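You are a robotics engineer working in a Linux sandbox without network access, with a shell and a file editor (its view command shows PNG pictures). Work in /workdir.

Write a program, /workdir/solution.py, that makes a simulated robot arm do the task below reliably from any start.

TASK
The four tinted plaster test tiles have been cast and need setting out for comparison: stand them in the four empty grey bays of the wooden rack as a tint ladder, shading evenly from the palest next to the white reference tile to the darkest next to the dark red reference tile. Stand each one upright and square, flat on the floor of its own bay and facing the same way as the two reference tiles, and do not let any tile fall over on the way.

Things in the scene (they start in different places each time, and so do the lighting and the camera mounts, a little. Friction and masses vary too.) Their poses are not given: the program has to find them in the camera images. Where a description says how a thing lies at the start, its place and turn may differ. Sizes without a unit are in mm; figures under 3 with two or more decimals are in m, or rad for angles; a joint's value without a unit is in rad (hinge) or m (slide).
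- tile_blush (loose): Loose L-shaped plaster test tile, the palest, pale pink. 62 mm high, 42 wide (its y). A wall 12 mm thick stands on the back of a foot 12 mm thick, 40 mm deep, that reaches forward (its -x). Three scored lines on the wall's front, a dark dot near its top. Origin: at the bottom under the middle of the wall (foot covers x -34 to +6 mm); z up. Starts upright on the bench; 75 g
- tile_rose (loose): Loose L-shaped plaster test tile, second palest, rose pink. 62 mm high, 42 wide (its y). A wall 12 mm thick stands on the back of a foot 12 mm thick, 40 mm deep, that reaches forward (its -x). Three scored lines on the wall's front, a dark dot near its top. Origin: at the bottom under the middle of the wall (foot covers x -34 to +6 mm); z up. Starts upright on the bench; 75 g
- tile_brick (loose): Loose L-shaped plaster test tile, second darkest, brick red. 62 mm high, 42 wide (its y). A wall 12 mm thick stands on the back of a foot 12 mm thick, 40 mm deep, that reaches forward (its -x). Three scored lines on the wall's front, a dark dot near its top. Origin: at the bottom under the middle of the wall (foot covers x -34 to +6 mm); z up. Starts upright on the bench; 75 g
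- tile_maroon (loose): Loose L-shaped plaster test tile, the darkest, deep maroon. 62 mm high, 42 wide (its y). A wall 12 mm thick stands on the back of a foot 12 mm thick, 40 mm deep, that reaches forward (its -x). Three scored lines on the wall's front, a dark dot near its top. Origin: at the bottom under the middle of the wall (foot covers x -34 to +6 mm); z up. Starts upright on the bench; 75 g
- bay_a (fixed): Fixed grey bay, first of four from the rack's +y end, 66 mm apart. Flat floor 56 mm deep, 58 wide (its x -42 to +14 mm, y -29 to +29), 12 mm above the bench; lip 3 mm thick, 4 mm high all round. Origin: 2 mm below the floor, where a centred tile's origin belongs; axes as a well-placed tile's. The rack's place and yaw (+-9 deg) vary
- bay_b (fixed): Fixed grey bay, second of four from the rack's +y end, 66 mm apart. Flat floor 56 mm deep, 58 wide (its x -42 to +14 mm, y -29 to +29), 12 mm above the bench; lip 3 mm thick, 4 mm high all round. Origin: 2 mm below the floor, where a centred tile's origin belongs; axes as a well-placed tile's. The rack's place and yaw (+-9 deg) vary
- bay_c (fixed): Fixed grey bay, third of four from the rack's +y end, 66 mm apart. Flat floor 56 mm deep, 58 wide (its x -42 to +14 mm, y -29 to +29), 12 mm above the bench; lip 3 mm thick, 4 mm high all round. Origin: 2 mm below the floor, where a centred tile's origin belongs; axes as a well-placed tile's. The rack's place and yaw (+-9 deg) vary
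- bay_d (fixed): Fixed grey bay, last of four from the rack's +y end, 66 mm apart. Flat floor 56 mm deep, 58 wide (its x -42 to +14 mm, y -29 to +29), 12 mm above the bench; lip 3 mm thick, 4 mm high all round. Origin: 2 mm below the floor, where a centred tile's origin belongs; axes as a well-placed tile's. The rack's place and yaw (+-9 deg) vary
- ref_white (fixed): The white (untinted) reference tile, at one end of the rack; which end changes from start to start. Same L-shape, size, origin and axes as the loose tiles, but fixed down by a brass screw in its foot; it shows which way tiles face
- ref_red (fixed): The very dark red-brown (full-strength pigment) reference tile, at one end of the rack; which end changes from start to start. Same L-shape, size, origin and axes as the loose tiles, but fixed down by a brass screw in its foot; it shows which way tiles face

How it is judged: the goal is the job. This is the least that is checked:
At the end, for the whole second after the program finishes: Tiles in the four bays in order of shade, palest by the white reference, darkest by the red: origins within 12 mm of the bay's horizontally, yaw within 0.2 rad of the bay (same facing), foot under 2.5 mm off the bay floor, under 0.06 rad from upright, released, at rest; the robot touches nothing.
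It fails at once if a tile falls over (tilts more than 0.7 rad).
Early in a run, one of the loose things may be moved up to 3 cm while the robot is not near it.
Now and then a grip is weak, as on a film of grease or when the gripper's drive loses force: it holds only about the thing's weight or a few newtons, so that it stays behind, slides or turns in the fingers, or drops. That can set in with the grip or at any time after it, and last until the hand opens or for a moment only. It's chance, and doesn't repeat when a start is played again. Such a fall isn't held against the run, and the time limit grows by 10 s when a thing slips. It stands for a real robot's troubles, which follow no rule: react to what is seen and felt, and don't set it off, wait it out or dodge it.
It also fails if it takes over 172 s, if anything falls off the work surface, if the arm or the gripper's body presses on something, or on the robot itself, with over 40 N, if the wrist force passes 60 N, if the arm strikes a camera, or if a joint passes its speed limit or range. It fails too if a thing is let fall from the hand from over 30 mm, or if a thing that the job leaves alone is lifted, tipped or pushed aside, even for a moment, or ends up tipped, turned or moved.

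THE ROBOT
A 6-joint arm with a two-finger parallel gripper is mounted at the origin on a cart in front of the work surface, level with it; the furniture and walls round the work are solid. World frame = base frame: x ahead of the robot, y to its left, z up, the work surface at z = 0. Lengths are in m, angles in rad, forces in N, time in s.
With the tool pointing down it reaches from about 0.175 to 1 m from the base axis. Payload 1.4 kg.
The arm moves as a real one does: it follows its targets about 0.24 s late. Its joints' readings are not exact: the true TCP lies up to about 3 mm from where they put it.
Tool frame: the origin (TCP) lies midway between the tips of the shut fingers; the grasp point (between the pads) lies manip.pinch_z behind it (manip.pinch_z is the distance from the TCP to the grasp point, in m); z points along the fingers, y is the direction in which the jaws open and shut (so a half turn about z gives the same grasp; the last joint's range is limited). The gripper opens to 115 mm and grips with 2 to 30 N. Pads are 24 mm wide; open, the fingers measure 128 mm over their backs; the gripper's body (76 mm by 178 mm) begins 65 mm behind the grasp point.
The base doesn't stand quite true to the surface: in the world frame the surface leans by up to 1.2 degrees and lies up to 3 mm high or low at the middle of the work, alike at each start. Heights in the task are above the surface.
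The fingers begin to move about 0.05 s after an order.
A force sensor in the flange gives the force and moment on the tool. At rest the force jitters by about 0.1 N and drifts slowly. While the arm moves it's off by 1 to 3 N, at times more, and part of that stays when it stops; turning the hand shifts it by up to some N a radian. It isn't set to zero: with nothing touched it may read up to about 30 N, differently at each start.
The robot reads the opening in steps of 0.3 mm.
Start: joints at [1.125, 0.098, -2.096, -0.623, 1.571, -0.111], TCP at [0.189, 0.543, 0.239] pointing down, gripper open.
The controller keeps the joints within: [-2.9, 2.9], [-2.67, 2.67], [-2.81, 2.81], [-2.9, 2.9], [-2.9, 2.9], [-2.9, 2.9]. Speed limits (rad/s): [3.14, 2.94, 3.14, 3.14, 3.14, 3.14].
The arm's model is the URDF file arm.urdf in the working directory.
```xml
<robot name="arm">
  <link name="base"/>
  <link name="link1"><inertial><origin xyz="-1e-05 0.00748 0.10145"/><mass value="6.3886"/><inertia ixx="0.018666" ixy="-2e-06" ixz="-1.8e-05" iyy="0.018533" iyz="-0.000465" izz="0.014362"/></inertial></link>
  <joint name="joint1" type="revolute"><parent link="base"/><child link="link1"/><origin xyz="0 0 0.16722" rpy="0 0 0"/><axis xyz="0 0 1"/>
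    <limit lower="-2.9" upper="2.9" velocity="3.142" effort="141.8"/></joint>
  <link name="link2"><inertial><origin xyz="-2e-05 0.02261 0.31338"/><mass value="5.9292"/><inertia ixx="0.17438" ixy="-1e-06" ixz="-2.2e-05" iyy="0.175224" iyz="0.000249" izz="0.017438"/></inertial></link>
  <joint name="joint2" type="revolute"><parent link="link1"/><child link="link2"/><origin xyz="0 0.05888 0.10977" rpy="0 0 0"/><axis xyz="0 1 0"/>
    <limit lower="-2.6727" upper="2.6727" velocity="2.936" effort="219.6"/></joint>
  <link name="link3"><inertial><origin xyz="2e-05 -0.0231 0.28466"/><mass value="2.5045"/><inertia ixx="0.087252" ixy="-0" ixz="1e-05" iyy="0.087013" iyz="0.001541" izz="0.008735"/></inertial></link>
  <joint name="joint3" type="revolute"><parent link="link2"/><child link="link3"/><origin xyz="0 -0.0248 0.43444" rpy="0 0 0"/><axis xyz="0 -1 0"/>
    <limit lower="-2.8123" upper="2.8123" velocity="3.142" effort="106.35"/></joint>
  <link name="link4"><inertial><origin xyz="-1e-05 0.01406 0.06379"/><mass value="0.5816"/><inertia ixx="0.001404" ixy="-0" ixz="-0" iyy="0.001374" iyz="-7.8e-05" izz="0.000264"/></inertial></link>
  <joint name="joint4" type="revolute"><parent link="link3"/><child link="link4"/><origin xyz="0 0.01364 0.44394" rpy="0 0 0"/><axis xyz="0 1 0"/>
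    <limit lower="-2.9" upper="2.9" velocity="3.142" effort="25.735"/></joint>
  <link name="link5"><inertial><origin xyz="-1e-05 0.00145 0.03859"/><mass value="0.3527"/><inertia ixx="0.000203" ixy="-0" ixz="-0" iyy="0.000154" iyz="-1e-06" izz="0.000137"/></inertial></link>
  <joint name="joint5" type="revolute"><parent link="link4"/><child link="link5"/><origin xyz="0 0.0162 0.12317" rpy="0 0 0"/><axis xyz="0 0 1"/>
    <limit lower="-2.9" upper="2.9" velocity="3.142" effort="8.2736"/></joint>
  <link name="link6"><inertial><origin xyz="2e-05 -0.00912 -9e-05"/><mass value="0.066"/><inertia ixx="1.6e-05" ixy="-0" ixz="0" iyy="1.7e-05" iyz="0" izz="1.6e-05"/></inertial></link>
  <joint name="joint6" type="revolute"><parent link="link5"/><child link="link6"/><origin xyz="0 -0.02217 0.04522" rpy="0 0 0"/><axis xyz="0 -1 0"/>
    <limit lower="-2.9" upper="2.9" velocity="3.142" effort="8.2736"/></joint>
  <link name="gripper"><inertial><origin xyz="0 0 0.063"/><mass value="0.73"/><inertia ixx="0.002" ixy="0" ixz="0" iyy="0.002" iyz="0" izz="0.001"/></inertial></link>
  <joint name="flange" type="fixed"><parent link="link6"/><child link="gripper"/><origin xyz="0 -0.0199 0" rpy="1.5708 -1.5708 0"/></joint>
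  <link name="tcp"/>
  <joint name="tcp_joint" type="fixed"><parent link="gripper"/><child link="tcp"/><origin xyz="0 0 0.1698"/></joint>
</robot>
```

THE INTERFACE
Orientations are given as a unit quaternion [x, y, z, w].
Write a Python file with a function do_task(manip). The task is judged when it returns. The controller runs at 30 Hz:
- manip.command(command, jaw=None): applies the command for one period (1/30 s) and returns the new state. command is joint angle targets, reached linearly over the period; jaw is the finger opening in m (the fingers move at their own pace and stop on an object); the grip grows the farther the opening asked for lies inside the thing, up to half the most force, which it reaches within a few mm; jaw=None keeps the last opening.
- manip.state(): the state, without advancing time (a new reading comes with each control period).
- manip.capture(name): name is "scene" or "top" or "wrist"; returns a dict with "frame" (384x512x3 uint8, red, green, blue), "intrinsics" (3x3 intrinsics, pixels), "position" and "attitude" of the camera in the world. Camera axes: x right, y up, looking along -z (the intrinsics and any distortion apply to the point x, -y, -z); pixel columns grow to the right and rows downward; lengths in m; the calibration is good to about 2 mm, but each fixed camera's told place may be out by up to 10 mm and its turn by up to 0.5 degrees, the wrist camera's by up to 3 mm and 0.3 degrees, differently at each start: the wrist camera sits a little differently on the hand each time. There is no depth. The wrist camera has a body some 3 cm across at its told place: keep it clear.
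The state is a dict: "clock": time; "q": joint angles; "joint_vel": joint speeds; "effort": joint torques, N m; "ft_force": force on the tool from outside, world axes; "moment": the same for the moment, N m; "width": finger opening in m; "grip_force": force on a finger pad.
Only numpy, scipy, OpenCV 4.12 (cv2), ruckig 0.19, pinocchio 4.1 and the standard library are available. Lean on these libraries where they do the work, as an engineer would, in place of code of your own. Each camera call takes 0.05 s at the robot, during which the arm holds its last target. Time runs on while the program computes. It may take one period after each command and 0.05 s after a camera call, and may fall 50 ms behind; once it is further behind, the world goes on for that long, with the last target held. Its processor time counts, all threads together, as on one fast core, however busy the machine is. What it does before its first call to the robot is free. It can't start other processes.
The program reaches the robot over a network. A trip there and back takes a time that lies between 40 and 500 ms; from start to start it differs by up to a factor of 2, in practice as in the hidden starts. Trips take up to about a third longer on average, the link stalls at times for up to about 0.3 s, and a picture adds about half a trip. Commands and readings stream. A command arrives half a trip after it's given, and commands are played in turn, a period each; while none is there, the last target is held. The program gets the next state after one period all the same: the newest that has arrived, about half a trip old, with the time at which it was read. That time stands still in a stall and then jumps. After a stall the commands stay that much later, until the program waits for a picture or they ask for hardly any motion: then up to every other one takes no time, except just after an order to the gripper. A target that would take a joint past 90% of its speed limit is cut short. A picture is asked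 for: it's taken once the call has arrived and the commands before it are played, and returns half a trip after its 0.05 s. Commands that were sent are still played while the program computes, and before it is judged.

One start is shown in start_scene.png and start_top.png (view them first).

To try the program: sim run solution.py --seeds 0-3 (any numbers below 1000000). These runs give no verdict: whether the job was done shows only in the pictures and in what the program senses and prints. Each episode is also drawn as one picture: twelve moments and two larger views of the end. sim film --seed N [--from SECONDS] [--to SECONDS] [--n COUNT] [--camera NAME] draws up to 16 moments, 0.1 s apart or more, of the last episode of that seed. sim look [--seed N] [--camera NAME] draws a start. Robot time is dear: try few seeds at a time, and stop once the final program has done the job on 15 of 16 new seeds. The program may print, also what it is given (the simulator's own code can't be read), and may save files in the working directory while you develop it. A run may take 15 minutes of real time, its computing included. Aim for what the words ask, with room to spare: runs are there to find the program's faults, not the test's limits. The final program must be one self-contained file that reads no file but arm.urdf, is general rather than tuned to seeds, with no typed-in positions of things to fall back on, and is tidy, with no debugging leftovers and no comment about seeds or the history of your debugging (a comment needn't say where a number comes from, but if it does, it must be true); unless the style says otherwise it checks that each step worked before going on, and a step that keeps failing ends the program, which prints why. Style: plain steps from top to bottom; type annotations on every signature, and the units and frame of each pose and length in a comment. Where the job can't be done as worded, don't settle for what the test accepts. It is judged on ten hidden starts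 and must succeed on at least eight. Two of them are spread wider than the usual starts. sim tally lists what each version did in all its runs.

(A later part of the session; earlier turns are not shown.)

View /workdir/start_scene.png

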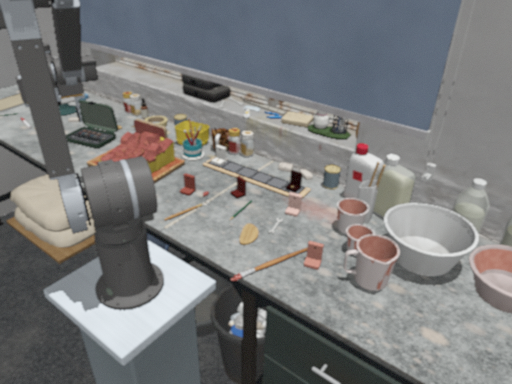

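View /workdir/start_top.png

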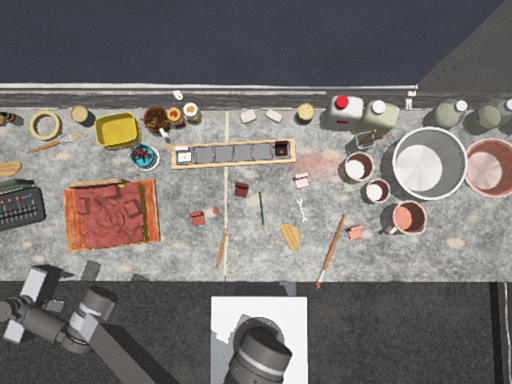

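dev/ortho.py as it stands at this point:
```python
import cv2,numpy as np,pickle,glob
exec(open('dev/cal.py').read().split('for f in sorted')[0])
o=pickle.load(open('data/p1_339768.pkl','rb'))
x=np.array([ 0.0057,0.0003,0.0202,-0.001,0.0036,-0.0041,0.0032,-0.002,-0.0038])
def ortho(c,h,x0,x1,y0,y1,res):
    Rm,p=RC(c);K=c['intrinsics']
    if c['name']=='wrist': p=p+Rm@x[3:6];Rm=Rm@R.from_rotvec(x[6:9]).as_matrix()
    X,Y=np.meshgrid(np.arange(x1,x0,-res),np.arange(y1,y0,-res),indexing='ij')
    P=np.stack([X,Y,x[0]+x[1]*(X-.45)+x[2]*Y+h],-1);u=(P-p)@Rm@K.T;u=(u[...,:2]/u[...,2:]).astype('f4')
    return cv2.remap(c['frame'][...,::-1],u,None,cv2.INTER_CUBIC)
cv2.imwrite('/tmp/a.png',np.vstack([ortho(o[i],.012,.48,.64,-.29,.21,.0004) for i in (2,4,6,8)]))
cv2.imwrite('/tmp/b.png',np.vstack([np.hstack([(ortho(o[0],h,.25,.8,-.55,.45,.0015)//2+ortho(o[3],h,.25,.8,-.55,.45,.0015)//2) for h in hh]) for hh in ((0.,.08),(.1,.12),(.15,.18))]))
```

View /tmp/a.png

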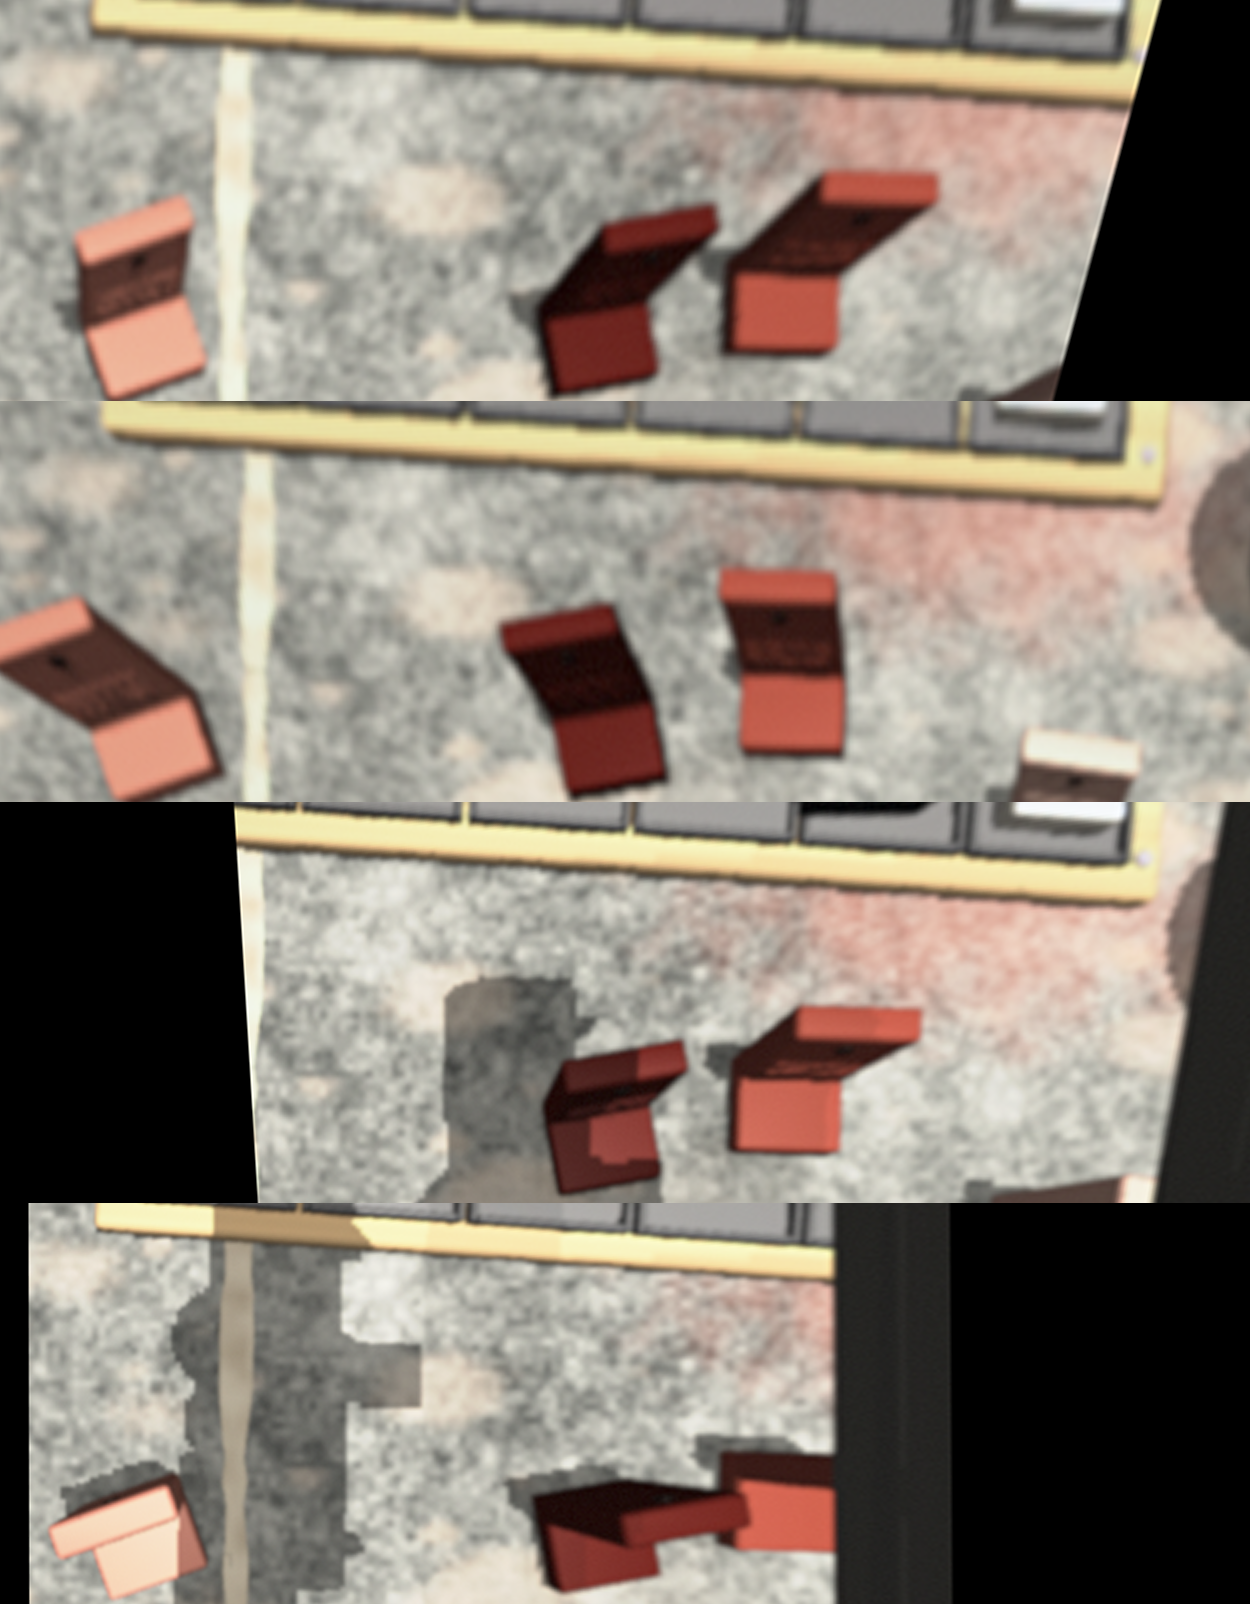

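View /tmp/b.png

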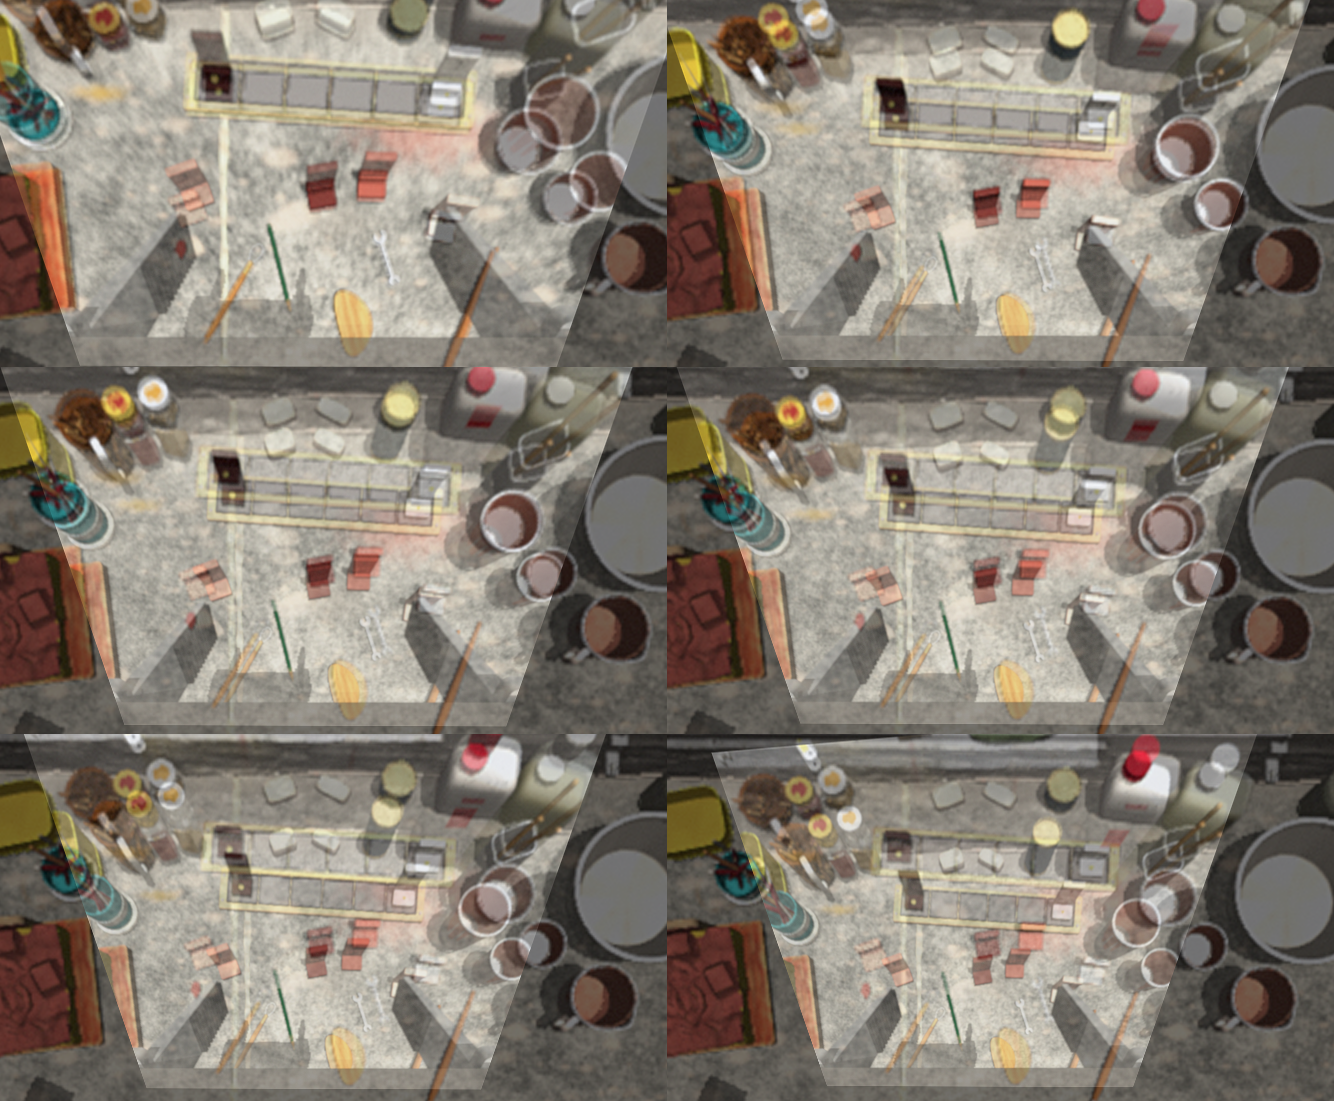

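```bash
cd /workdir; sed -i 's/\.48,\.64,-\.29/.59,.73,-.29/' dev/ortho.py; python3 dev/ortho.py
```

View /tmp/a.png

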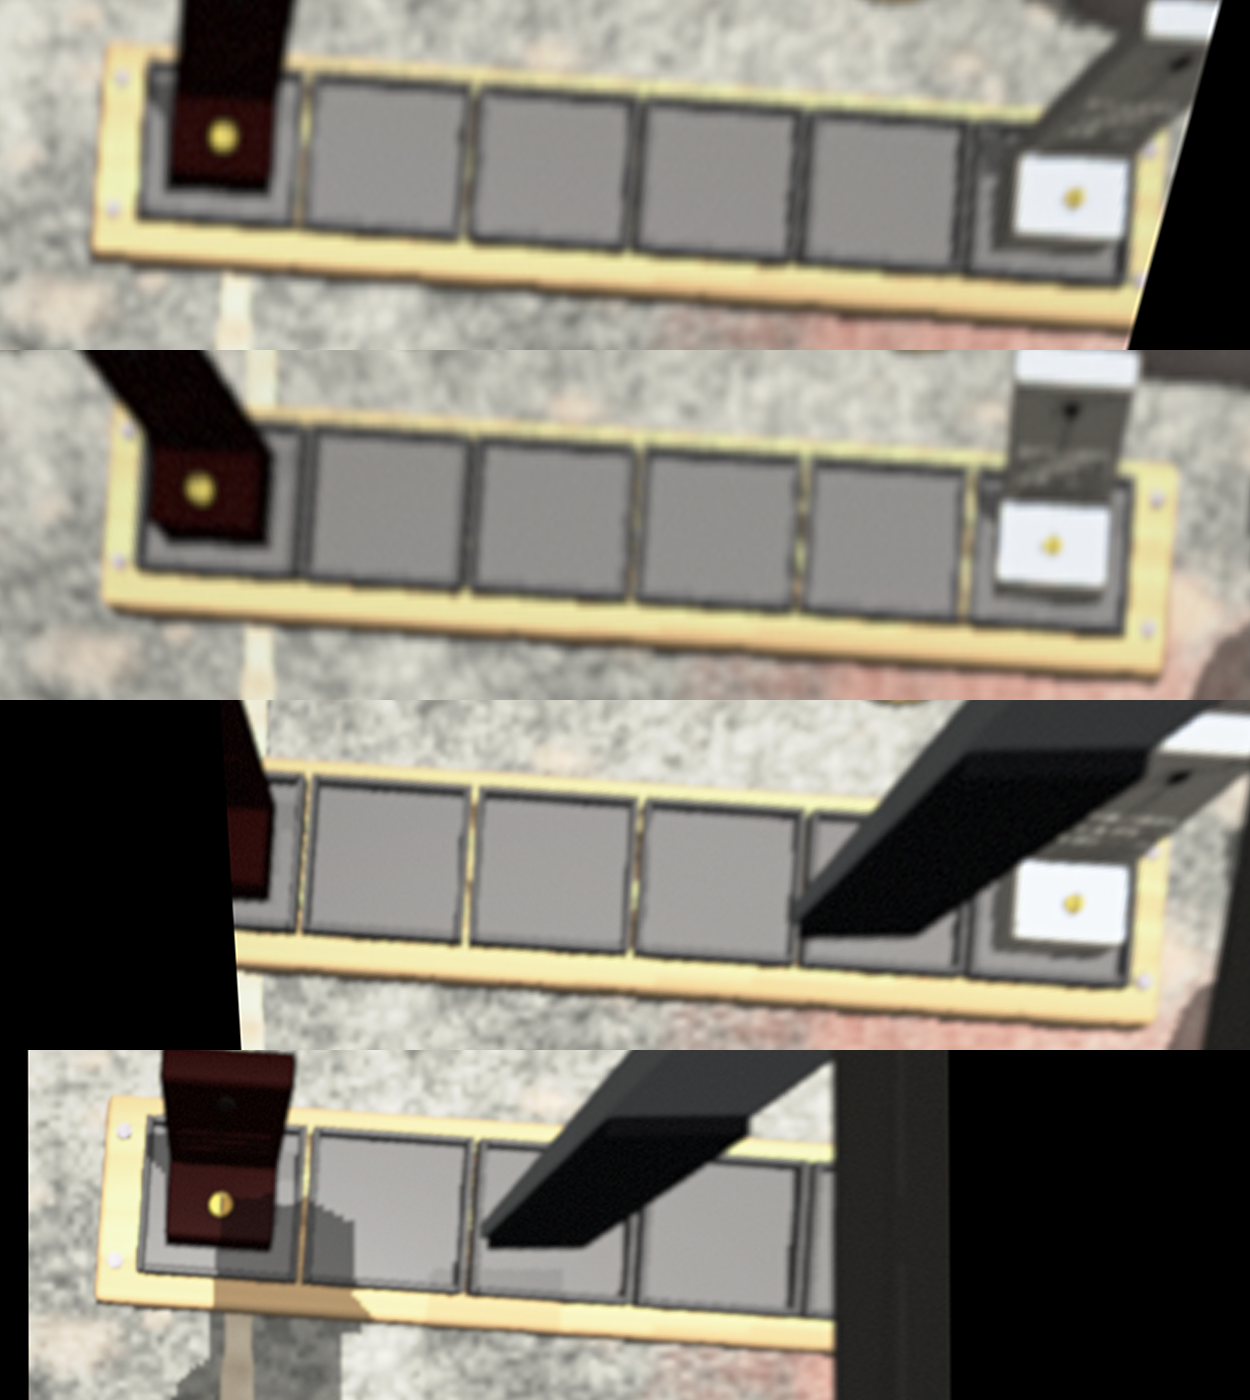

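```bash
cd /workdir; cat > solution.py <<'E'
"""Stand four tinted tiles in the rack, ordered by shade between the two reference tiles.

Lengths are in m, angles in rad, forces in N, times in s.  Frames:
  world  the robot's base frame.
  bench  the world frame, tipped and raised so that z = 0 is the measured work surface.
  tile   origin under the middle of the wall, foot towards -x, z up; a bay's axes are the same.
  tool   origin at the TCP, z along the fingers, y along the jaws' travel, x towards the camera.
A Spot is [x, y, z, yaw] of a tile, a bay or the rack in the bench frame.
A Hand is [x, y, z, yaw, tilt] of the TCP in the bench frame: yaw is the heading of the tool's x,
and tilt swings the fingers from straight down towards the bench's +x.
"""
from __future__ import annotations

import itertools
from dataclasses import dataclass
from typing import Any, Callable

import cv2
import numpy as np
import pinocchio as pin
import ruckig
from scipy.ndimage import maximum_filter
from scipy.optimize import differential_evolution, least_squares
from scipy.spatial.transform import Rotation

cv2.setNumThreads(1)

Array = np.ndarray
Spot = np.ndarray
Hand = np.ndarray
State = dict[str, Any]
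Picture = dict[str, Any]

# The tile, in m in the tile frame.
TOE, FRONT, BACK, HALF_WIDTH, FOOT_TOP, WALL_TOP = -0.034, -0.006, 0.006, 0.021, 0.012, 0.062
MIDDLE = (TOE + BACK) / 2  # x of the middle of the footprint
TILE_BOXES = np.array([[[TOE, -HALF_WIDTH, 0], [BACK, HALF_WIDTH, FOOT_TOP]],
                       [[FRONT, -HALF_WIDTH, 0], [BACK, HALF_WIDTH, WALL_TOP]]])
NAMES = ("blush", "rose", "brick", "maroon")

# The rack, in m.  Its frame is that of a tile standing on a bay floor midway along it.
FLOOR = 0.012  # bay floor above the bench
SLOT_Y = 0.066 * np.array([2.5, 1.5, 0.5, -0.5, -1.5, -2.5])  # reference, four bays, reference
LIP_X, LIP_Y, LIP_Z = (-0.0435, 0.0155), (-0.0305, 0.0305), 0.002  # the lips' centre lines

# The part of the bench that is searched: [[x from, y from], [x to, y to]], m, bench frame.
WORK_AREA = np.array([[0.24, -0.42], [0.80, 0.42]])
# Viewpoints that cover it (Hands).  The last one is turned, which shows up camera mount errors.
SURVEY = np.array([[0.38, 0.19, 0.29, 0.0, 0.50], [0.40, 0.0, 0.29, 0.0, 0.50],
                   [0.38, -0.19, 0.29, 0.0, 0.50], [0.50, -0.05, 0.26, np.pi / 2, 0.10]])

PERIOD = 1 / 30  # s
MAP_STEP = 0.002  # m per pixel of the overhead maps
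BODY_ROW = 336  # the gripper's body fills the wrist picture below this pixel row


class TaskError(RuntimeError):
    """A step keeps failing, so the job cannot go on."""


# ---------------------------------------------------------------- geometry

def transform(rotation: Array, position: Array) -> Array:
    """The 4x4 pose with this 3x3 rotation and position (m)."""
    return pin.SE3(rotation, np.asarray(position, float)).homogeneous


def wrap(angle: float) -> float:
    """The same angle (rad) within +-pi."""
    return (angle + np.pi) % (2 * np.pi) - np.pi


def placed(spots: Array, points: Array) -> Array:
    """Bench-frame positions (..., n, 3) of points (n, 3) given in the frames of spots (..., 4); m."""
    cos, sin = np.cos(spots[..., 3:]), np.sin(spots[..., 3:])
    x, y, z = points.T
    return np.stack([spots[..., 0:1] + cos * x - sin * y, spots[..., 1:2] + sin * x + cos * y,
                     spots[..., 2:3] + z], axis=-1)


def shifted(spot: Spot, x: float = 0.0, y: float = 0.0, z: float = 0.0) -> Spot:
    """The spot moved by x, y, z (m) along its own axes."""
    return np.append(placed(spot, np.array([[x, y, z]]))[0], spot[3])


def in_frame(spot: Spot, point: Array) -> Array:
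    """A bench-frame point (m) in the frame of the spot."""
    return Rotation.from_euler("z", -spot[3]).apply(point[:3] - spot[:3])


def tile_edges() -> tuple[Array, Array]:
    """Sample points (18 edges, 6, 3) on the tile's edges and each edge's vector; m, tile frame."""
    profile = [(TOE, 0), (BACK, 0), (BACK, WALL_TOP), (FRONT, WALL_TOP), (FRONT, FOOT_TOP), (TOE, FOOT_TOP)]
    left, right = (np.array([(x, y, z) for x, z in profile]) for y in (HALF_WIDTH, -HALF_WIDTH))
    starts = np.vstack([left, right, left])
    spans = np.vstack([np.roll(left, -1, 0), np.roll(right, -1, 0), right]) - starts
    return starts[:, None] + np.linspace(0.15, 0.85, 6)[:, None] * spans[:, None], spans


EDGE_POINTS, EDGE_SPANS = tile_edges()


def unhidden(points: Array, eye: Array) -> Array:
    """Which points (..., 3) on a tile its own body leaves visible from the eye; m, tile frame."""
    ray = eye - points + 1e-9
    seen = np.ones(points.shape[:-1], bool)
    for low, high in TILE_BOXES:
        first, second = (low + 1e-4 - points) / ray, (high - 1e-4 - points) / ray
        enter, leave = np.minimum(first, second).max(-1), np.maximum(first, second).min(-1)
        seen &= (enter > leave) | (leave < 0)
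    return seen


# ---------------------------------------------------------------- camera

def told_pose(picture: Picture) -> Array:
    """The camera's reported 4x4 pose in the world frame (m), with x right, y down, z ahead."""
    return transform(Rotation.from_quat(picture["attitude"]).as_matrix() * [1, -1, -1], picture["position"])


def finger_free(picture: Picture, tool: Array, opening: float) -> Array:
    """Mask of the pixels that the gripper leaves free; tool is its 4x4 world pose, opening in m."""
    mask = np.zeros(picture["frame"].shape[:2], np.uint8)
    mask[3:BODY_ROW, 3:-3] = 1
    to_camera = np.linalg.inv(told_pose(picture)) @ tool
    for side in (1, -1):
        corners = np.array([(x, side * (opening / 2 + y), z, 1) for x in (-0.017, 0.017)
                            for y, z in ((-0.005, 0.004), (0.012, 0.004), (-0.005, -0.09), (0.03, -0.09))])
        pixels = corners @ to_camera[:3].T @ picture["intrinsics"].T
        cv2.fillConvexPoly(mask, cv2.convexHull(np.int32(pixels[:, :2] / pixels[:, 2:])), 0)
    return mask


def calibrate(pictures: list[Picture]) -> tuple[Array, Array]:
    """Match the bench's texture between wrist pictures to measure the bench and the camera mount.

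    Returns 4x4 poses (m): the bench frame in the world frame, the true camera in the told one.
    """
    def unpack(guess: Array) -> tuple[Array, Array]:
        return (transform(pin.exp3(np.append(guess[:2], 0)), [0, 0, guess[2]]),
                transform(pin.exp3(guess[3:6]), guess[6:]))

    def on_bench(index: int, pixels: Array, guess: Array) -> Array:
        bench, mount = unpack(guess)
        camera = np.linalg.inv(bench) @ told[index] @ mount
        rays = np.c_[pixels, np.ones(len(pixels))] @ (camera[:3, :3] @ np.linalg.inv(pictures[index]["intrinsics"])).T
        return camera[:2, 3] - rays[:, :2] * camera[2, 3] / rays[:, 2:]

    def residuals(guess: Array) -> Array:
        gaps = [on_bench(i, a, guess) - on_bench(j, b, guess) for i, j, a, b in matches]
        return np.append(np.vstack(gaps).ravel() / 0.001, 2 * guess / spread)

    told = [told_pose(picture) for picture in pictures]
    spread = np.array([0.03, 0.03, 0.02] + [0.004] * 3 + [0.002] * 3)  # lean, height, mount turn, mount place
    sift = cv2.SIFT_create(nfeatures=1500, contrastThreshold=0.015)
    features = [sift.detectAndCompute(cv2.cvtColor(p["frame"], cv2.COLOR_RGB2GRAY), p["free"]) for p in pictures]
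    guess = np.zeros(9)
    matches = []
    for i, j in itertools.combinations(range(len(pictures)), 2):
        pairs = [best for best, second in cv2.BFMatcher().knnMatch(features[i][1], features[j][1], k=2)
                 if best.distance < 0.75 * second.distance]
        a = np.array([features[i][0][pair.queryIdx].pt for pair in pairs]).reshape(-1, 2)
        b = np.array([features[j][0][pair.trainIdx].pt for pair in pairs]).reshape(-1, 2)
        near = np.linalg.norm(on_bench(i, a, guess) - on_bench(j, b, guess), axis=1) < 0.02
        matches.append((i, j, a[near], b[near]))
    fit = least_squares(residuals, guess, loss="cauchy", x_scale=spread, max_nfev=25)
    if np.sum(np.abs(fit.fun) < 1) < 150:
        raise TaskError("too little of the bench matches between the wrist pictures to calibrate")
    return unpack(fit.x)


class View:
    """A wrist picture whose camera pose is known in the bench frame."""

    def __init__(self, picture: Picture, bench: Array, mount: Array) -> None:
        camera = np.linalg.inv(bench) @ told_pose(picture) @ mount
        self.eye = camera[:3, 3]  # m, bench frame
        self.projection = picture["intrinsics"] @ np.linalg.inv(camera)[:3]
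        self.free = picture["free"].astype(np.float32)
        self.colour = picture["frame"].astype(np.float32)
        self.log_grey = np.log(self.colour.mean(2) + 10)
        # The bench's mottle is grey, so colour differences count for more than brightness.
        self.tone = cv2.transform(self.colour, np.array([[0.33, 0.33, 0.33], [2, -2, 0], [0, 1, -1]]))
        smooth = cv2.GaussianBlur(self.tone, (0, 0), 0.7)
        self.slopes = [cv2.Sobel(smooth, -1, *order, scale=1 / 8) for order in ((1, 0), (0, 1))]

    def pixels(self, points: Array) -> Array:
        """Pixel positions (..., 2) of bench-frame points (..., 3) in m."""
        image = points @ self.projection[:, :3].T + self.projection[:, 3]
        return (image[..., :2] / image[..., 2:]).astype(np.float32)

    def overhead(self, layer: Array, area: Array, z: float) -> Array:
        """A layer mapped onto the level z (m) over the area; columns run along x, rows along y."""
        grid = np.array([[MAP_STEP, 0, area[0, 0]], [0, MAP_STEP, area[0, 1]], [0, 0, z], [0, 0, 1]])
        size = tuple(int(n) for n in np.round((area[1] - area[0]) / MAP_STEP))
        return cv2.warpPerspective(layer, self.projection @ grid, size, flags=cv2.INTER_LINEAR | cv2.WARP_INVERSE_MAP)


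def sample(layer: Array, pixels: Array) -> Array:
    """Values of a picture layer at pixel positions (..., n, 2); zero outside the picture."""
    values = cv2.remap(layer, pixels.reshape(-1, pixels.shape[-2], 2), None, cv2.INTER_LINEAR)
    return values.reshape(pixels.shape[:-1] + layer.shape[2:])


def best_spot(score: Callable[[Array], Array], guess: Spot, reach: Array) -> tuple[Spot, float]:
    """The spot within +-reach ([x, y, z, yaw]) of the guess that scores highest, and its score."""
    fit = differential_evolution(lambda spots: -score(spots.T), np.c_[guess - reach, guess + reach], x0=guess,
                                 popsize=14, maxiter=25, tol=0.002, polish=False, vectorized=True,
                                 updating="deferred", seed=0)
    return fit.x, -float(fit.fun)


# ---------------------------------------------------------------- finding the rack

def lip_points() -> tuple[Array, Array]:
    """Points along the dark lips of the six slots and on the floor beside them; m, rack frame."""
    along = np.linspace(-0.02, 0.02, 9)
    lips, floors = [], []
    for slot in SLOT_Y:
        for x, y, inwards in zip(LIP_X, LIP_Y, (0.006, -0.006)):
            lips += [(x, slot + a, LIP_Z) for a in along] + [(MIDDLE + a, slot + y, LIP_Z) for a in along]
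            floors += [(x + inwards, slot + a, 0) for a in along] + [(MIDDLE + a, slot + y + inwards, 0) for a in along]
    return np.array(lips), np.array(floors)


def find_rack(views: list[View]) -> Spot:
    """The rack's spot, from the pattern of dark lips round its slots."""
    lips, floors = lip_points()
    ridges = []  # per view: how much darker than its surroundings each pixel is
    for view in views:
        dark = cv2.morphologyEx(view.log_grey, cv2.MORPH_BLACKHAT, np.ones((9, 9), np.uint8))
        ridges.append(cv2.GaussianBlur(np.tanh(dark / 0.5), (0, 0), 1.0) * view.free)
    cover = sum(view.overhead(view.free, WORK_AREA, FLOOR + LIP_Z) for view in views)
    chart = sum(view.overhead(ridge, WORK_AREA, FLOOR + LIP_Z) for view, ridge in zip(views, ridges))
    chart /= np.maximum(cover, 1)

    guesses = []
    for yaw in np.radians(np.arange(-30, 30.1, 1.0)):
        kernel = np.zeros((241, 161), np.float32)
        for points, weight in ((lips, 1), (floors, -1)):
            column, row = np.round(placed(np.array([0, 0, 0, yaw]), points)[:, :2] / MAP_STEP).astype(int).T
            kernel[row + 120, column + 80] = weight
        _, peak, _, cell = cv2.minMaxLoc(cv2.filter2D(chart, -1, kernel, borderType=cv2.BORDER_CONSTANT))
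        guesses.append((peak, [*(WORK_AREA[0] + MAP_STEP * np.array(cell)), FLOOR, yaw]))

    def score(spots: Array) -> Array:
        on_lips, on_floors = placed(spots, lips), placed(spots, floors)
        contrast = sum(sample(ridge, view.pixels(on_lips)) - sample(ridge, view.pixels(on_floors))
                       for view, ridge in zip(views, ridges))
        return contrast.mean(-1) / len(views)

    rack, contrast = best_spot(score, np.array(max(guesses)[1]), np.array([0.004, 0.004, 0, 0.02]))
    print("rack contrast", round(contrast, 3))
    if contrast < 0.08:
        raise TaskError("the rack is not to be seen")
    return rack


# ---------------------------------------------------------------- finding tiles

def saturated(slopes: Array) -> Array:
    """Edge evidence, 0 to 1, from tone slopes (..., 3) in grey levels per pixel."""
    strength = np.sqrt(np.einsum("...i,...i", slopes, slopes))
    return strength / (strength + 10)


def tile_guesses(views: list[View], area: Array, z: float, count: int) -> list[Spot]:
    """Spots at height z (m) in the area where the outlines of a foot's and a wall's top show best."""
    levels = []
    for height in (z + FOOT_TOP, z + WALL_TOP):
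        total, cover = 0, 0
        for view in views:
            tone = cv2.GaussianBlur(view.overhead(view.tone, area, height), (0, 0), 0.8)
            free = cv2.erode(view.overhead(view.free, area, height), np.ones((5, 5), np.uint8))[..., None]
            total = total + free * np.array([cv2.Sobel(tone, -1, *order, scale=1 / 8) for order in ((1, 0), (0, 1))])
            cover = cover + free
        levels.append(total / np.maximum(cover, 1))

    def stroke(start: tuple[float, float], end: tuple[float, float], yaw: float) -> Array:
        kernel = np.zeros((45, 45), np.float32)
        points = placed(np.array([0, 0, 0, yaw]), np.linspace((*start, 0), (*end, 0), 6))
        column, row = np.round(points[:, :2] / MAP_STEP).astype(int).T
        np.add.at(kernel, (row + 22, column + 22), 1 / 6)
        return kernel

    def moved(chart: Array, x: float, y: float, yaw: float) -> Array:
        shift = placed(np.array([0, 0, 0, yaw]), np.array([[x, y, 0]]))[0, :2] / MAP_STEP
        return cv2.warpAffine(chart, np.c_[np.eye(2), -shift], chart.shape[::-1])

    yaws = np.radians(np.arange(-90, 90, 10))
    scores = np.zeros((2, len(yaws)) + levels[0].shape[1:3], np.float32)
    for index, yaw in enumerate(yaws):
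        cos, sin = float(np.cos(yaw)), float(np.sin(yaw))
        across = stroke((0, -0.016), (0, 0.016), yaw)[13:-13, 13:-13]
        along = stroke((-0.01, 0), (0.01, 0), yaw)[16:-16, 16:-16]
        foot, wall = (saturated(cv2.filter2D(cos * gx + sin * gy, -1, across)) for gx, gy in levels)
        foot_side = saturated(cv2.filter2D(cos * levels[0][1] - sin * levels[0][0], -1, along))
        wall_side = saturated(cos * levels[1][1] - sin * levels[1][0])
        for flip, heading in enumerate((yaw, yaw + np.pi)):
            scores[flip, index] = sum(moved(chart, x, y, heading) for chart, x, y in (
                (foot, TOE, 0), (foot, FRONT, 0), (wall, FRONT, 0), (wall, BACK, 0),
                (foot_side, -0.02, HALF_WIDTH), (foot_side, -0.02, -HALF_WIDTH),
                (wall_side, 0, HALF_WIDTH), (wall_side, 0, -HALF_WIDTH)))
    scores = scores.reshape((-1,) + scores.shape[2:])
    headings = np.append(yaws, yaws + np.pi)
    best = scores.max(0)
    rows, columns = np.nonzero(best == maximum_filter(best, 11))
    order = np.argsort(-best[rows, columns])[:count]
    return [np.array([area[0, 0] + MAP_STEP * column, area[0, 1] + MAP_STEP * row, z,
                      wrap(headings[scores[:, row, column].argmax()])])
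            for row, column in zip(rows[order], columns[order])]


def edge_scorer(views: list[View], near: Spot) -> Callable[[Array], Array]:
    """A function that rates spots (n, 4) near the given one, 0 to 1, by how well a tile's edges show."""
    parts = []
    for view in views:
        pixels = view.pixels(placed(near, EDGE_POINTS.reshape(-1, 3))).reshape(len(EDGE_POINTS), -1, 2)
        seen = unhidden(EDGE_POINTS, in_frame(near, view.eye)) & (sample(view.free, pixels) > 0.99)
        spans = pixels[:, -1] - pixels[:, 0]
        lengths = np.linalg.norm(spans, axis=1)
        used = (seen.sum(1) >= 3) & (lengths > 2)
        if used.sum() >= 6:
            normals = spans[used, ::-1] * [1, -1] / lengths[used, None]
            shares = seen[used] / seen[used].sum(1, keepdims=True)
            parts.append((view, EDGE_POINTS[used].reshape(-1, 3), np.float32(normals.T[..., None] * shares),
                          np.sqrt(lengths[used] * seen[used].mean(1))))

    def score(spots: Array) -> Array:
        total = np.zeros(len(spots))
        for view, points, normals, weights in parts:
            pixels = view.pixels(placed(spots, points)).reshape(len(spots), len(weights), -1, 2)
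            slopes = sum(np.einsum("nesc,es->nec", sample(slope, pixels), normal)
                         for slope, normal in zip(view.slopes, normals))
            total += saturated(slopes) @ weights
        return total / max(sum(part[3].sum() for part in parts), 1)

    return score


def fit_tile(views: list[View], guess: Spot) -> tuple[Spot, float]:
    """The upright tile near the guess that best fits the edges seen, and its score, 0 to 1."""
    return best_spot(edge_scorer(views, guess), guess, np.array([0.005, 0.005, 0, 0.15]))


def tile_colour(views: list[View], spot: Spot) -> Array:
    """Red, green and blue of the tile's upward faces, in the view where they are least shaded."""
    points = np.array([(x, y, z) for x, z in ((-0.028, FOOT_TOP), (-0.013, FOOT_TOP), (0, WALL_TOP))
                       for y in (-0.014, -0.009, 0.009, 0.014)])
    colours = [np.zeros(3)]
    for view in views:
        pixels = view.pixels(placed(spot, points))
        seen = unhidden(points, in_frame(spot, view.eye)) & (sample(view.free, pixels) > 0.99)
        if seen.sum() >= 4:
            colours.append(np.median(sample(view.colour, pixels)[seen], axis=0))
    return max(colours, key=np.sum) + 1


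def paleness(colour: Array) -> float:
    """A measure that grows with brightness and falls with redness, which a shadow hardly changes."""
    return float(np.log(colour[1]) + 2 * np.log(colour[1] / colour[0]))
E
cat > dev/t1.py <<'E'
import sys,pickle,glob,time;sys.path.insert(0,'.')
from solution import *
np.set_printoptions(precision=4,suppress=True)
m=pin.buildModelFromUrdf('arm.urdf');d=m.createData();f=m.getFrameId('tcp')
def fk(q):
    pin.framesForwardKinematics(m,d,np.array(q));return d.oMf[f].homogeneous.copy()
def draw(im,v,s,col=(0,255,0),k=2):
    for P,S in zip(EDGE_POINTS,EDGE_SPANS):
        seen=unhidden(P,in_frame(s,v.eye))
        for p in v.pixels(placed(s,P))[seen]: cv2.circle(im,tuple(np.int32(np.round((p+.5)*k-.5))),1,col,-1)
if __name__=='__main__':
  rows=[]
  for fn in sorted(glob.glob('data/p1*')):
    o=pickle.load(open(fn,'rb'))[2:6]
    for c in o: c['free']=finger_free(c,fk(c['state']['q']),.115)
    t=time.process_time();b,mt=calibrate(o);print('cal',time.process_time()-t,b[2],mt[:3,3],pin.log3(mt[:3,:3]))
    V=[View(c,b,mt) for c in o]
    t=time.process_time();rack=find_rack(V);print('rack',time.process_time()-t,rack)
    t=time.process_time();G=tile_guesses(V,WORK_AREA,0,16);print('g',time.process_time()-t)
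    t=time.process_time();F=[fit_tile(V,g) for g in G];print('fit',time.process_time()-t)
    for g,(s,sc) in zip(G,F): c=tile_colour(V,s);print(g,s,round(sc,3),c.round(),round(paleness(c),2))
    for y in SLOT_Y[[0,-1]]:
        s,sc=fit_tile(V,shifted(rack,y=y));print('ref',in_frame(rack,s),s[3]-rack[3],sc,tile_colour(V,s))
    ims=[]
    for v in V[2:]:
        im=cv2.resize((v.colour*(.5+.5*v.free[...,None])).astype('u1')[...,::-1],None,fx=2,fy=2)
        for s,sc in sorted(F,key=lambda a:-a[1])[:4]: draw(im,v,s)
        for p in v.pixels(placed(rack,lip_points()[0])): cv2.circle(im,tuple(np.int32(np.round(p*2+.5))),1,(0,0,255),-1)
        ims.append(im)
    rows.append(np.hstack(ims))
  cv2.imwrite('/tmp/a.png',np.vstack(rows[:2]))
E
OMP_NUM_THREADS=1 python3 dev/t1.py
```

View /tmp/a.png

```text
cal 1.3174830870000003 [-0.0004  0.0181  0.9998  0.003 ] [-0.001   0.0028 -0.0025] [ 0.0017 -0.0011 -0.0031]
rack contrast 0.321
rack 1.8584605530000005 [ 0.6739 -0.0452  0.012  -0.0719]
g 5.944678561
fit 0.4410747490000002
[ 0.536 -0.106  0.     0.   ] [ 0.5364 -0.1068  0.     -0.0106] 0.799 [215. 108.  89.] 3.3
[0.522  0.158  0.     0.3491] [0.5216 0.1578 0.     0.3474] 0.765 [241. 178. 151.] 4.58
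[ 0.522  -0.028   0.      0.1745] [ 0.5218 -0.0288  0.      0.1984] 0.774 [127.  52.  45.] 2.18
[ 0.674 -0.216  0.     0.   ] [ 0.6732 -0.2144  0.     -0.0976] 0.604 [242. 246. 250.] 5.54
[ 0.478  -0.216   0.     -0.1745] [ 0.4771 -0.2148  0.     -0.1313] 0.688 [245. 244. 230.] 5.49
[ 0.496 -0.096  0.     2.618] [ 0.501 -0.098  0.     2.766] 0.438 [216. 109.  90.] 3.31
[0.696 0.122 0.    0.   ] [ 0.6964  0.122   0.     -0.0515] 0.643 [44. 13. 11.] 0.1
[ 0.496  -0.11    0.     -2.9671] [ 0.4938 -0.1121  0.     -2.9354] 0.424 [216. 112.  93.] 3.41
[ 0.482  -0.036   0.     -2.9671] [ 0.483  -0.0385  0.     -2.8761] 0.423 [125.  50.  44.] 2.09
[0.514 0.39  0.    2.618] [0.519  0.3921 0.     2.6869] 0.494 [211. 116.  73.] 3.56
[ 0.41    0.166   0.     -3.1416] [ 0.4101  0.1678  0.     -3.1433] 0.408 [212. 191. 176.] 5.05
[0.526 0.398 0.    2.618] [0.5283 0.3979 0.     2.7509] 0.517 [219. 132.  81.] 3.88
[0.612  0.386  0.     2.2689] [0.6121 0.3857 0.     2.2572] 0.532 [58. 60. 63.] 4.18
[ 0.564   0.378   0.     -0.3491] [ 0.5619  0.3773  0.     -0.4964] 0.505 [213. 152. 121.] 4.36
[ 0.506   0.362   0.     -2.0944] [ 0.5076  0.3585  0.     -2.0731] 0.463 [213. 103.  62.] 3.19
[ 0.586  0.366  0.    -2.618] [ 0.5841  0.3656  0.     -2.766 ] 0.404 [20. 67. 69.] 6.62
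ref [0.0012 0.1656 0.    ] 0.01480165860260689 0.6957023821414201 [43.3604 14.0127 13.0498]
ref [ 0.0016 -0.1656  0.    ] -0.012393696488685157 0.660927554378256 [242.249  245.9912 249.9395]
cal 1.2576390359999987 [-0.0009  0.0176  0.9998  0.0039] [-0.0017  0.0004 -0.0004] [0.004  0.0006 0.0007]
rack contrast 0.308
rack 1.8578054769999994 [ 0.6401  0.0928  0.012  -0.0445]
g 6.693648592000001
fit 0.7156542130000005
[ 0.488  -0.188   0.     -0.3491] [ 0.4885 -0.1875  0.     -0.2485] 0.727 [174.  95.  82.] 3.33
[0.534  0.204  0.     0.5236] [0.5345 0.2046 0.     0.5743] 0.732 [216. 154. 135.] 4.35
[ 0.504  -0.098   0.      0.1745] [ 0.5037 -0.0975  0.      0.2508] 0.717 [109.  50.  46.] 2.36
[0.658 0.266 0.    0.   ] [ 0.6578  0.2638  0.     -0.1103] 0.572 [218. 220. 222.] 5.41
[ 0.448  -0.18    0.      2.9671] [ 0.4502 -0.1794  0.      2.9552] 0.456 [144.  86.  72.] 3.4
[ 0.642 -0.074  0.     0.   ] [ 0.6421 -0.0738  0.     -0.0387] 0.622 [42. 17. 16.] 1.02
[ 0.502   0.18    0.     -2.4435] [ 0.4975  0.175   0.     -2.4071] 0.401 [215. 161. 142.] 4.5
[0.612  0.386  0.     2.2689] [0.6118 0.3854 0.     2.279 ] 0.479 [47. 51. 55.] 4.09
[0.518 0.392 0.    2.618] [0.5229 0.3957 0.     2.5889] 0.447 [168.  97.  61.] 3.47
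[ 0.68    0.378   0.     -1.5708] [ 0.6814  0.3799  0.     -1.6566] 0.472 [127. 129. 126.] 4.9
[0.456  0.178  0.     0.1745] [0.4577 0.1782 0.     0.1048] 0.503 [218. 220. 211.] 5.41
[ 0.522   0.362   0.     -2.0944] [ 0.517   0.3632  0.     -1.9469] 0.397 [160.  80.  47.] 3.01
[ 0.51    0.366   0.     -0.5236] [ 0.515   0.366   0.     -0.3897] 0.446 [183. 109.  68.] 3.64
[ 0.462  -0.1     0.     -3.1416] [ 0.4654 -0.105   0.     -2.9916] 0.405 [104.  50.  46.] 2.46
[0.476  0.184  0.     0.1745] [0.4756 0.1849 0.     0.2562] 0.378 [129. 132. 129.] 4.93
[ 0.564   0.378   0.     -0.3491] [ 0.5641  0.383   0.     -0.3792] 0.434 [169. 105.  67.] 3.7
ref [0.0007 0.1669 0.    ] -0.00022283345357661244 0.6155514331187361 [218.5688 220.3242 221.8398]
ref [ 0.0012 -0.166   0.    ] -0.013673021704921455 0.6622958679505648 [41.5771 17.5176 15.916 ]
cal 1.783137802999999 [-0.0001  0.0171  0.9999  0.0024] [-0.0004  0.0018 -0.0035] [ 0.0033 -0.0005  0.0023]
rack contrast 0.301
rack 2.5953087329999995 [ 0.6727 -0.0389  0.012  -0.1323]
g 6.991876755000003
fit 0.5563204509999977
[0.52   0.096  0.     0.3491] [0.5213 0.0948 0.     0.2934] 0.755 [181.  93.  79.] 3.2
[ 0.426  -0.208   0.      0.1745] [ 0.4261 -0.2084  0.      0.1444] 0.761 [222. 154. 134.] 4.31
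[0.54  0.168 0.    0.   ] [0.5403 0.1684 0.     0.0016] 0.707 [104.  49.  45.] 2.39
[ 0.386  -0.21    0.     -3.1416] [ 0.3852 -0.2098  0.     -3.1982] 0.477 [219. 154. 136.] 4.33
[ 0.662  -0.21    0.     -0.1745] [ 0.6608 -0.2066  0.     -0.1409] 0.544 [227. 229. 234.] 5.45
[ 0.48    0.08    0.     -2.7925] [ 0.4845  0.0827  0.     -2.8489] 0.42 [176.  90.  77.] 3.16
[0.52  0.392 0.    2.618] [0.52   0.3923 0.     2.7657] 0.476 [184. 100.  64.] 3.39
[0.614  0.384  0.     2.2689] [0.6125 0.3848 0.     2.2833] 0.482 [50. 52. 56.] 4.04
[ 0.524  -0.116   0.      0.3491] [ 0.5239 -0.1157  0.      0.3122] 0.564 [227. 223. 207.] 5.37
[ 0.696   0.126   0.     -0.1745] [ 0.6961  0.1265  0.     -0.1717] 0.543 [36. 32. 29.] 3.26
[0.592 0.388 0.    0.   ] [ 0.5912  0.3859  0.     -0.0598] 0.485 [150. 150. 147.] 5.0
[ 0.5     0.166   0.     -3.1416] [ 0.5028  0.1674  0.     -3.0671] 0.411 [130. 132. 128.] 4.92
[ 0.558   0.372   0.     -0.5236] [ 0.5619  0.377   0.     -0.474 ] 0.474 [181. 136. 111.] 4.35
[0.554  0.39   0.     0.5236] [0.553  0.3899 0.     0.5391] 0.487 [188. 115.  73.] 3.77
[ 0.586  0.366  0.    -2.618] [ 0.5872  0.3647  0.     -2.5687] 0.375 [16. 60. 64.] 6.71
[ 0.512   0.364   0.     -0.5236] [ 0.517   0.3662  0.     -0.3739] 0.467 [192. 116.  73.] 3.75
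ref [0.0013 0.166  0.    ] 0.03984271607833492 0.6330010535616246 [47.3799 32.7104 29.6504]
ref [ 0.0011 -0.1658  0.    ] 0.004403528336018814 0.608136929169955 [226.9375 229.3428 233.8848]
```

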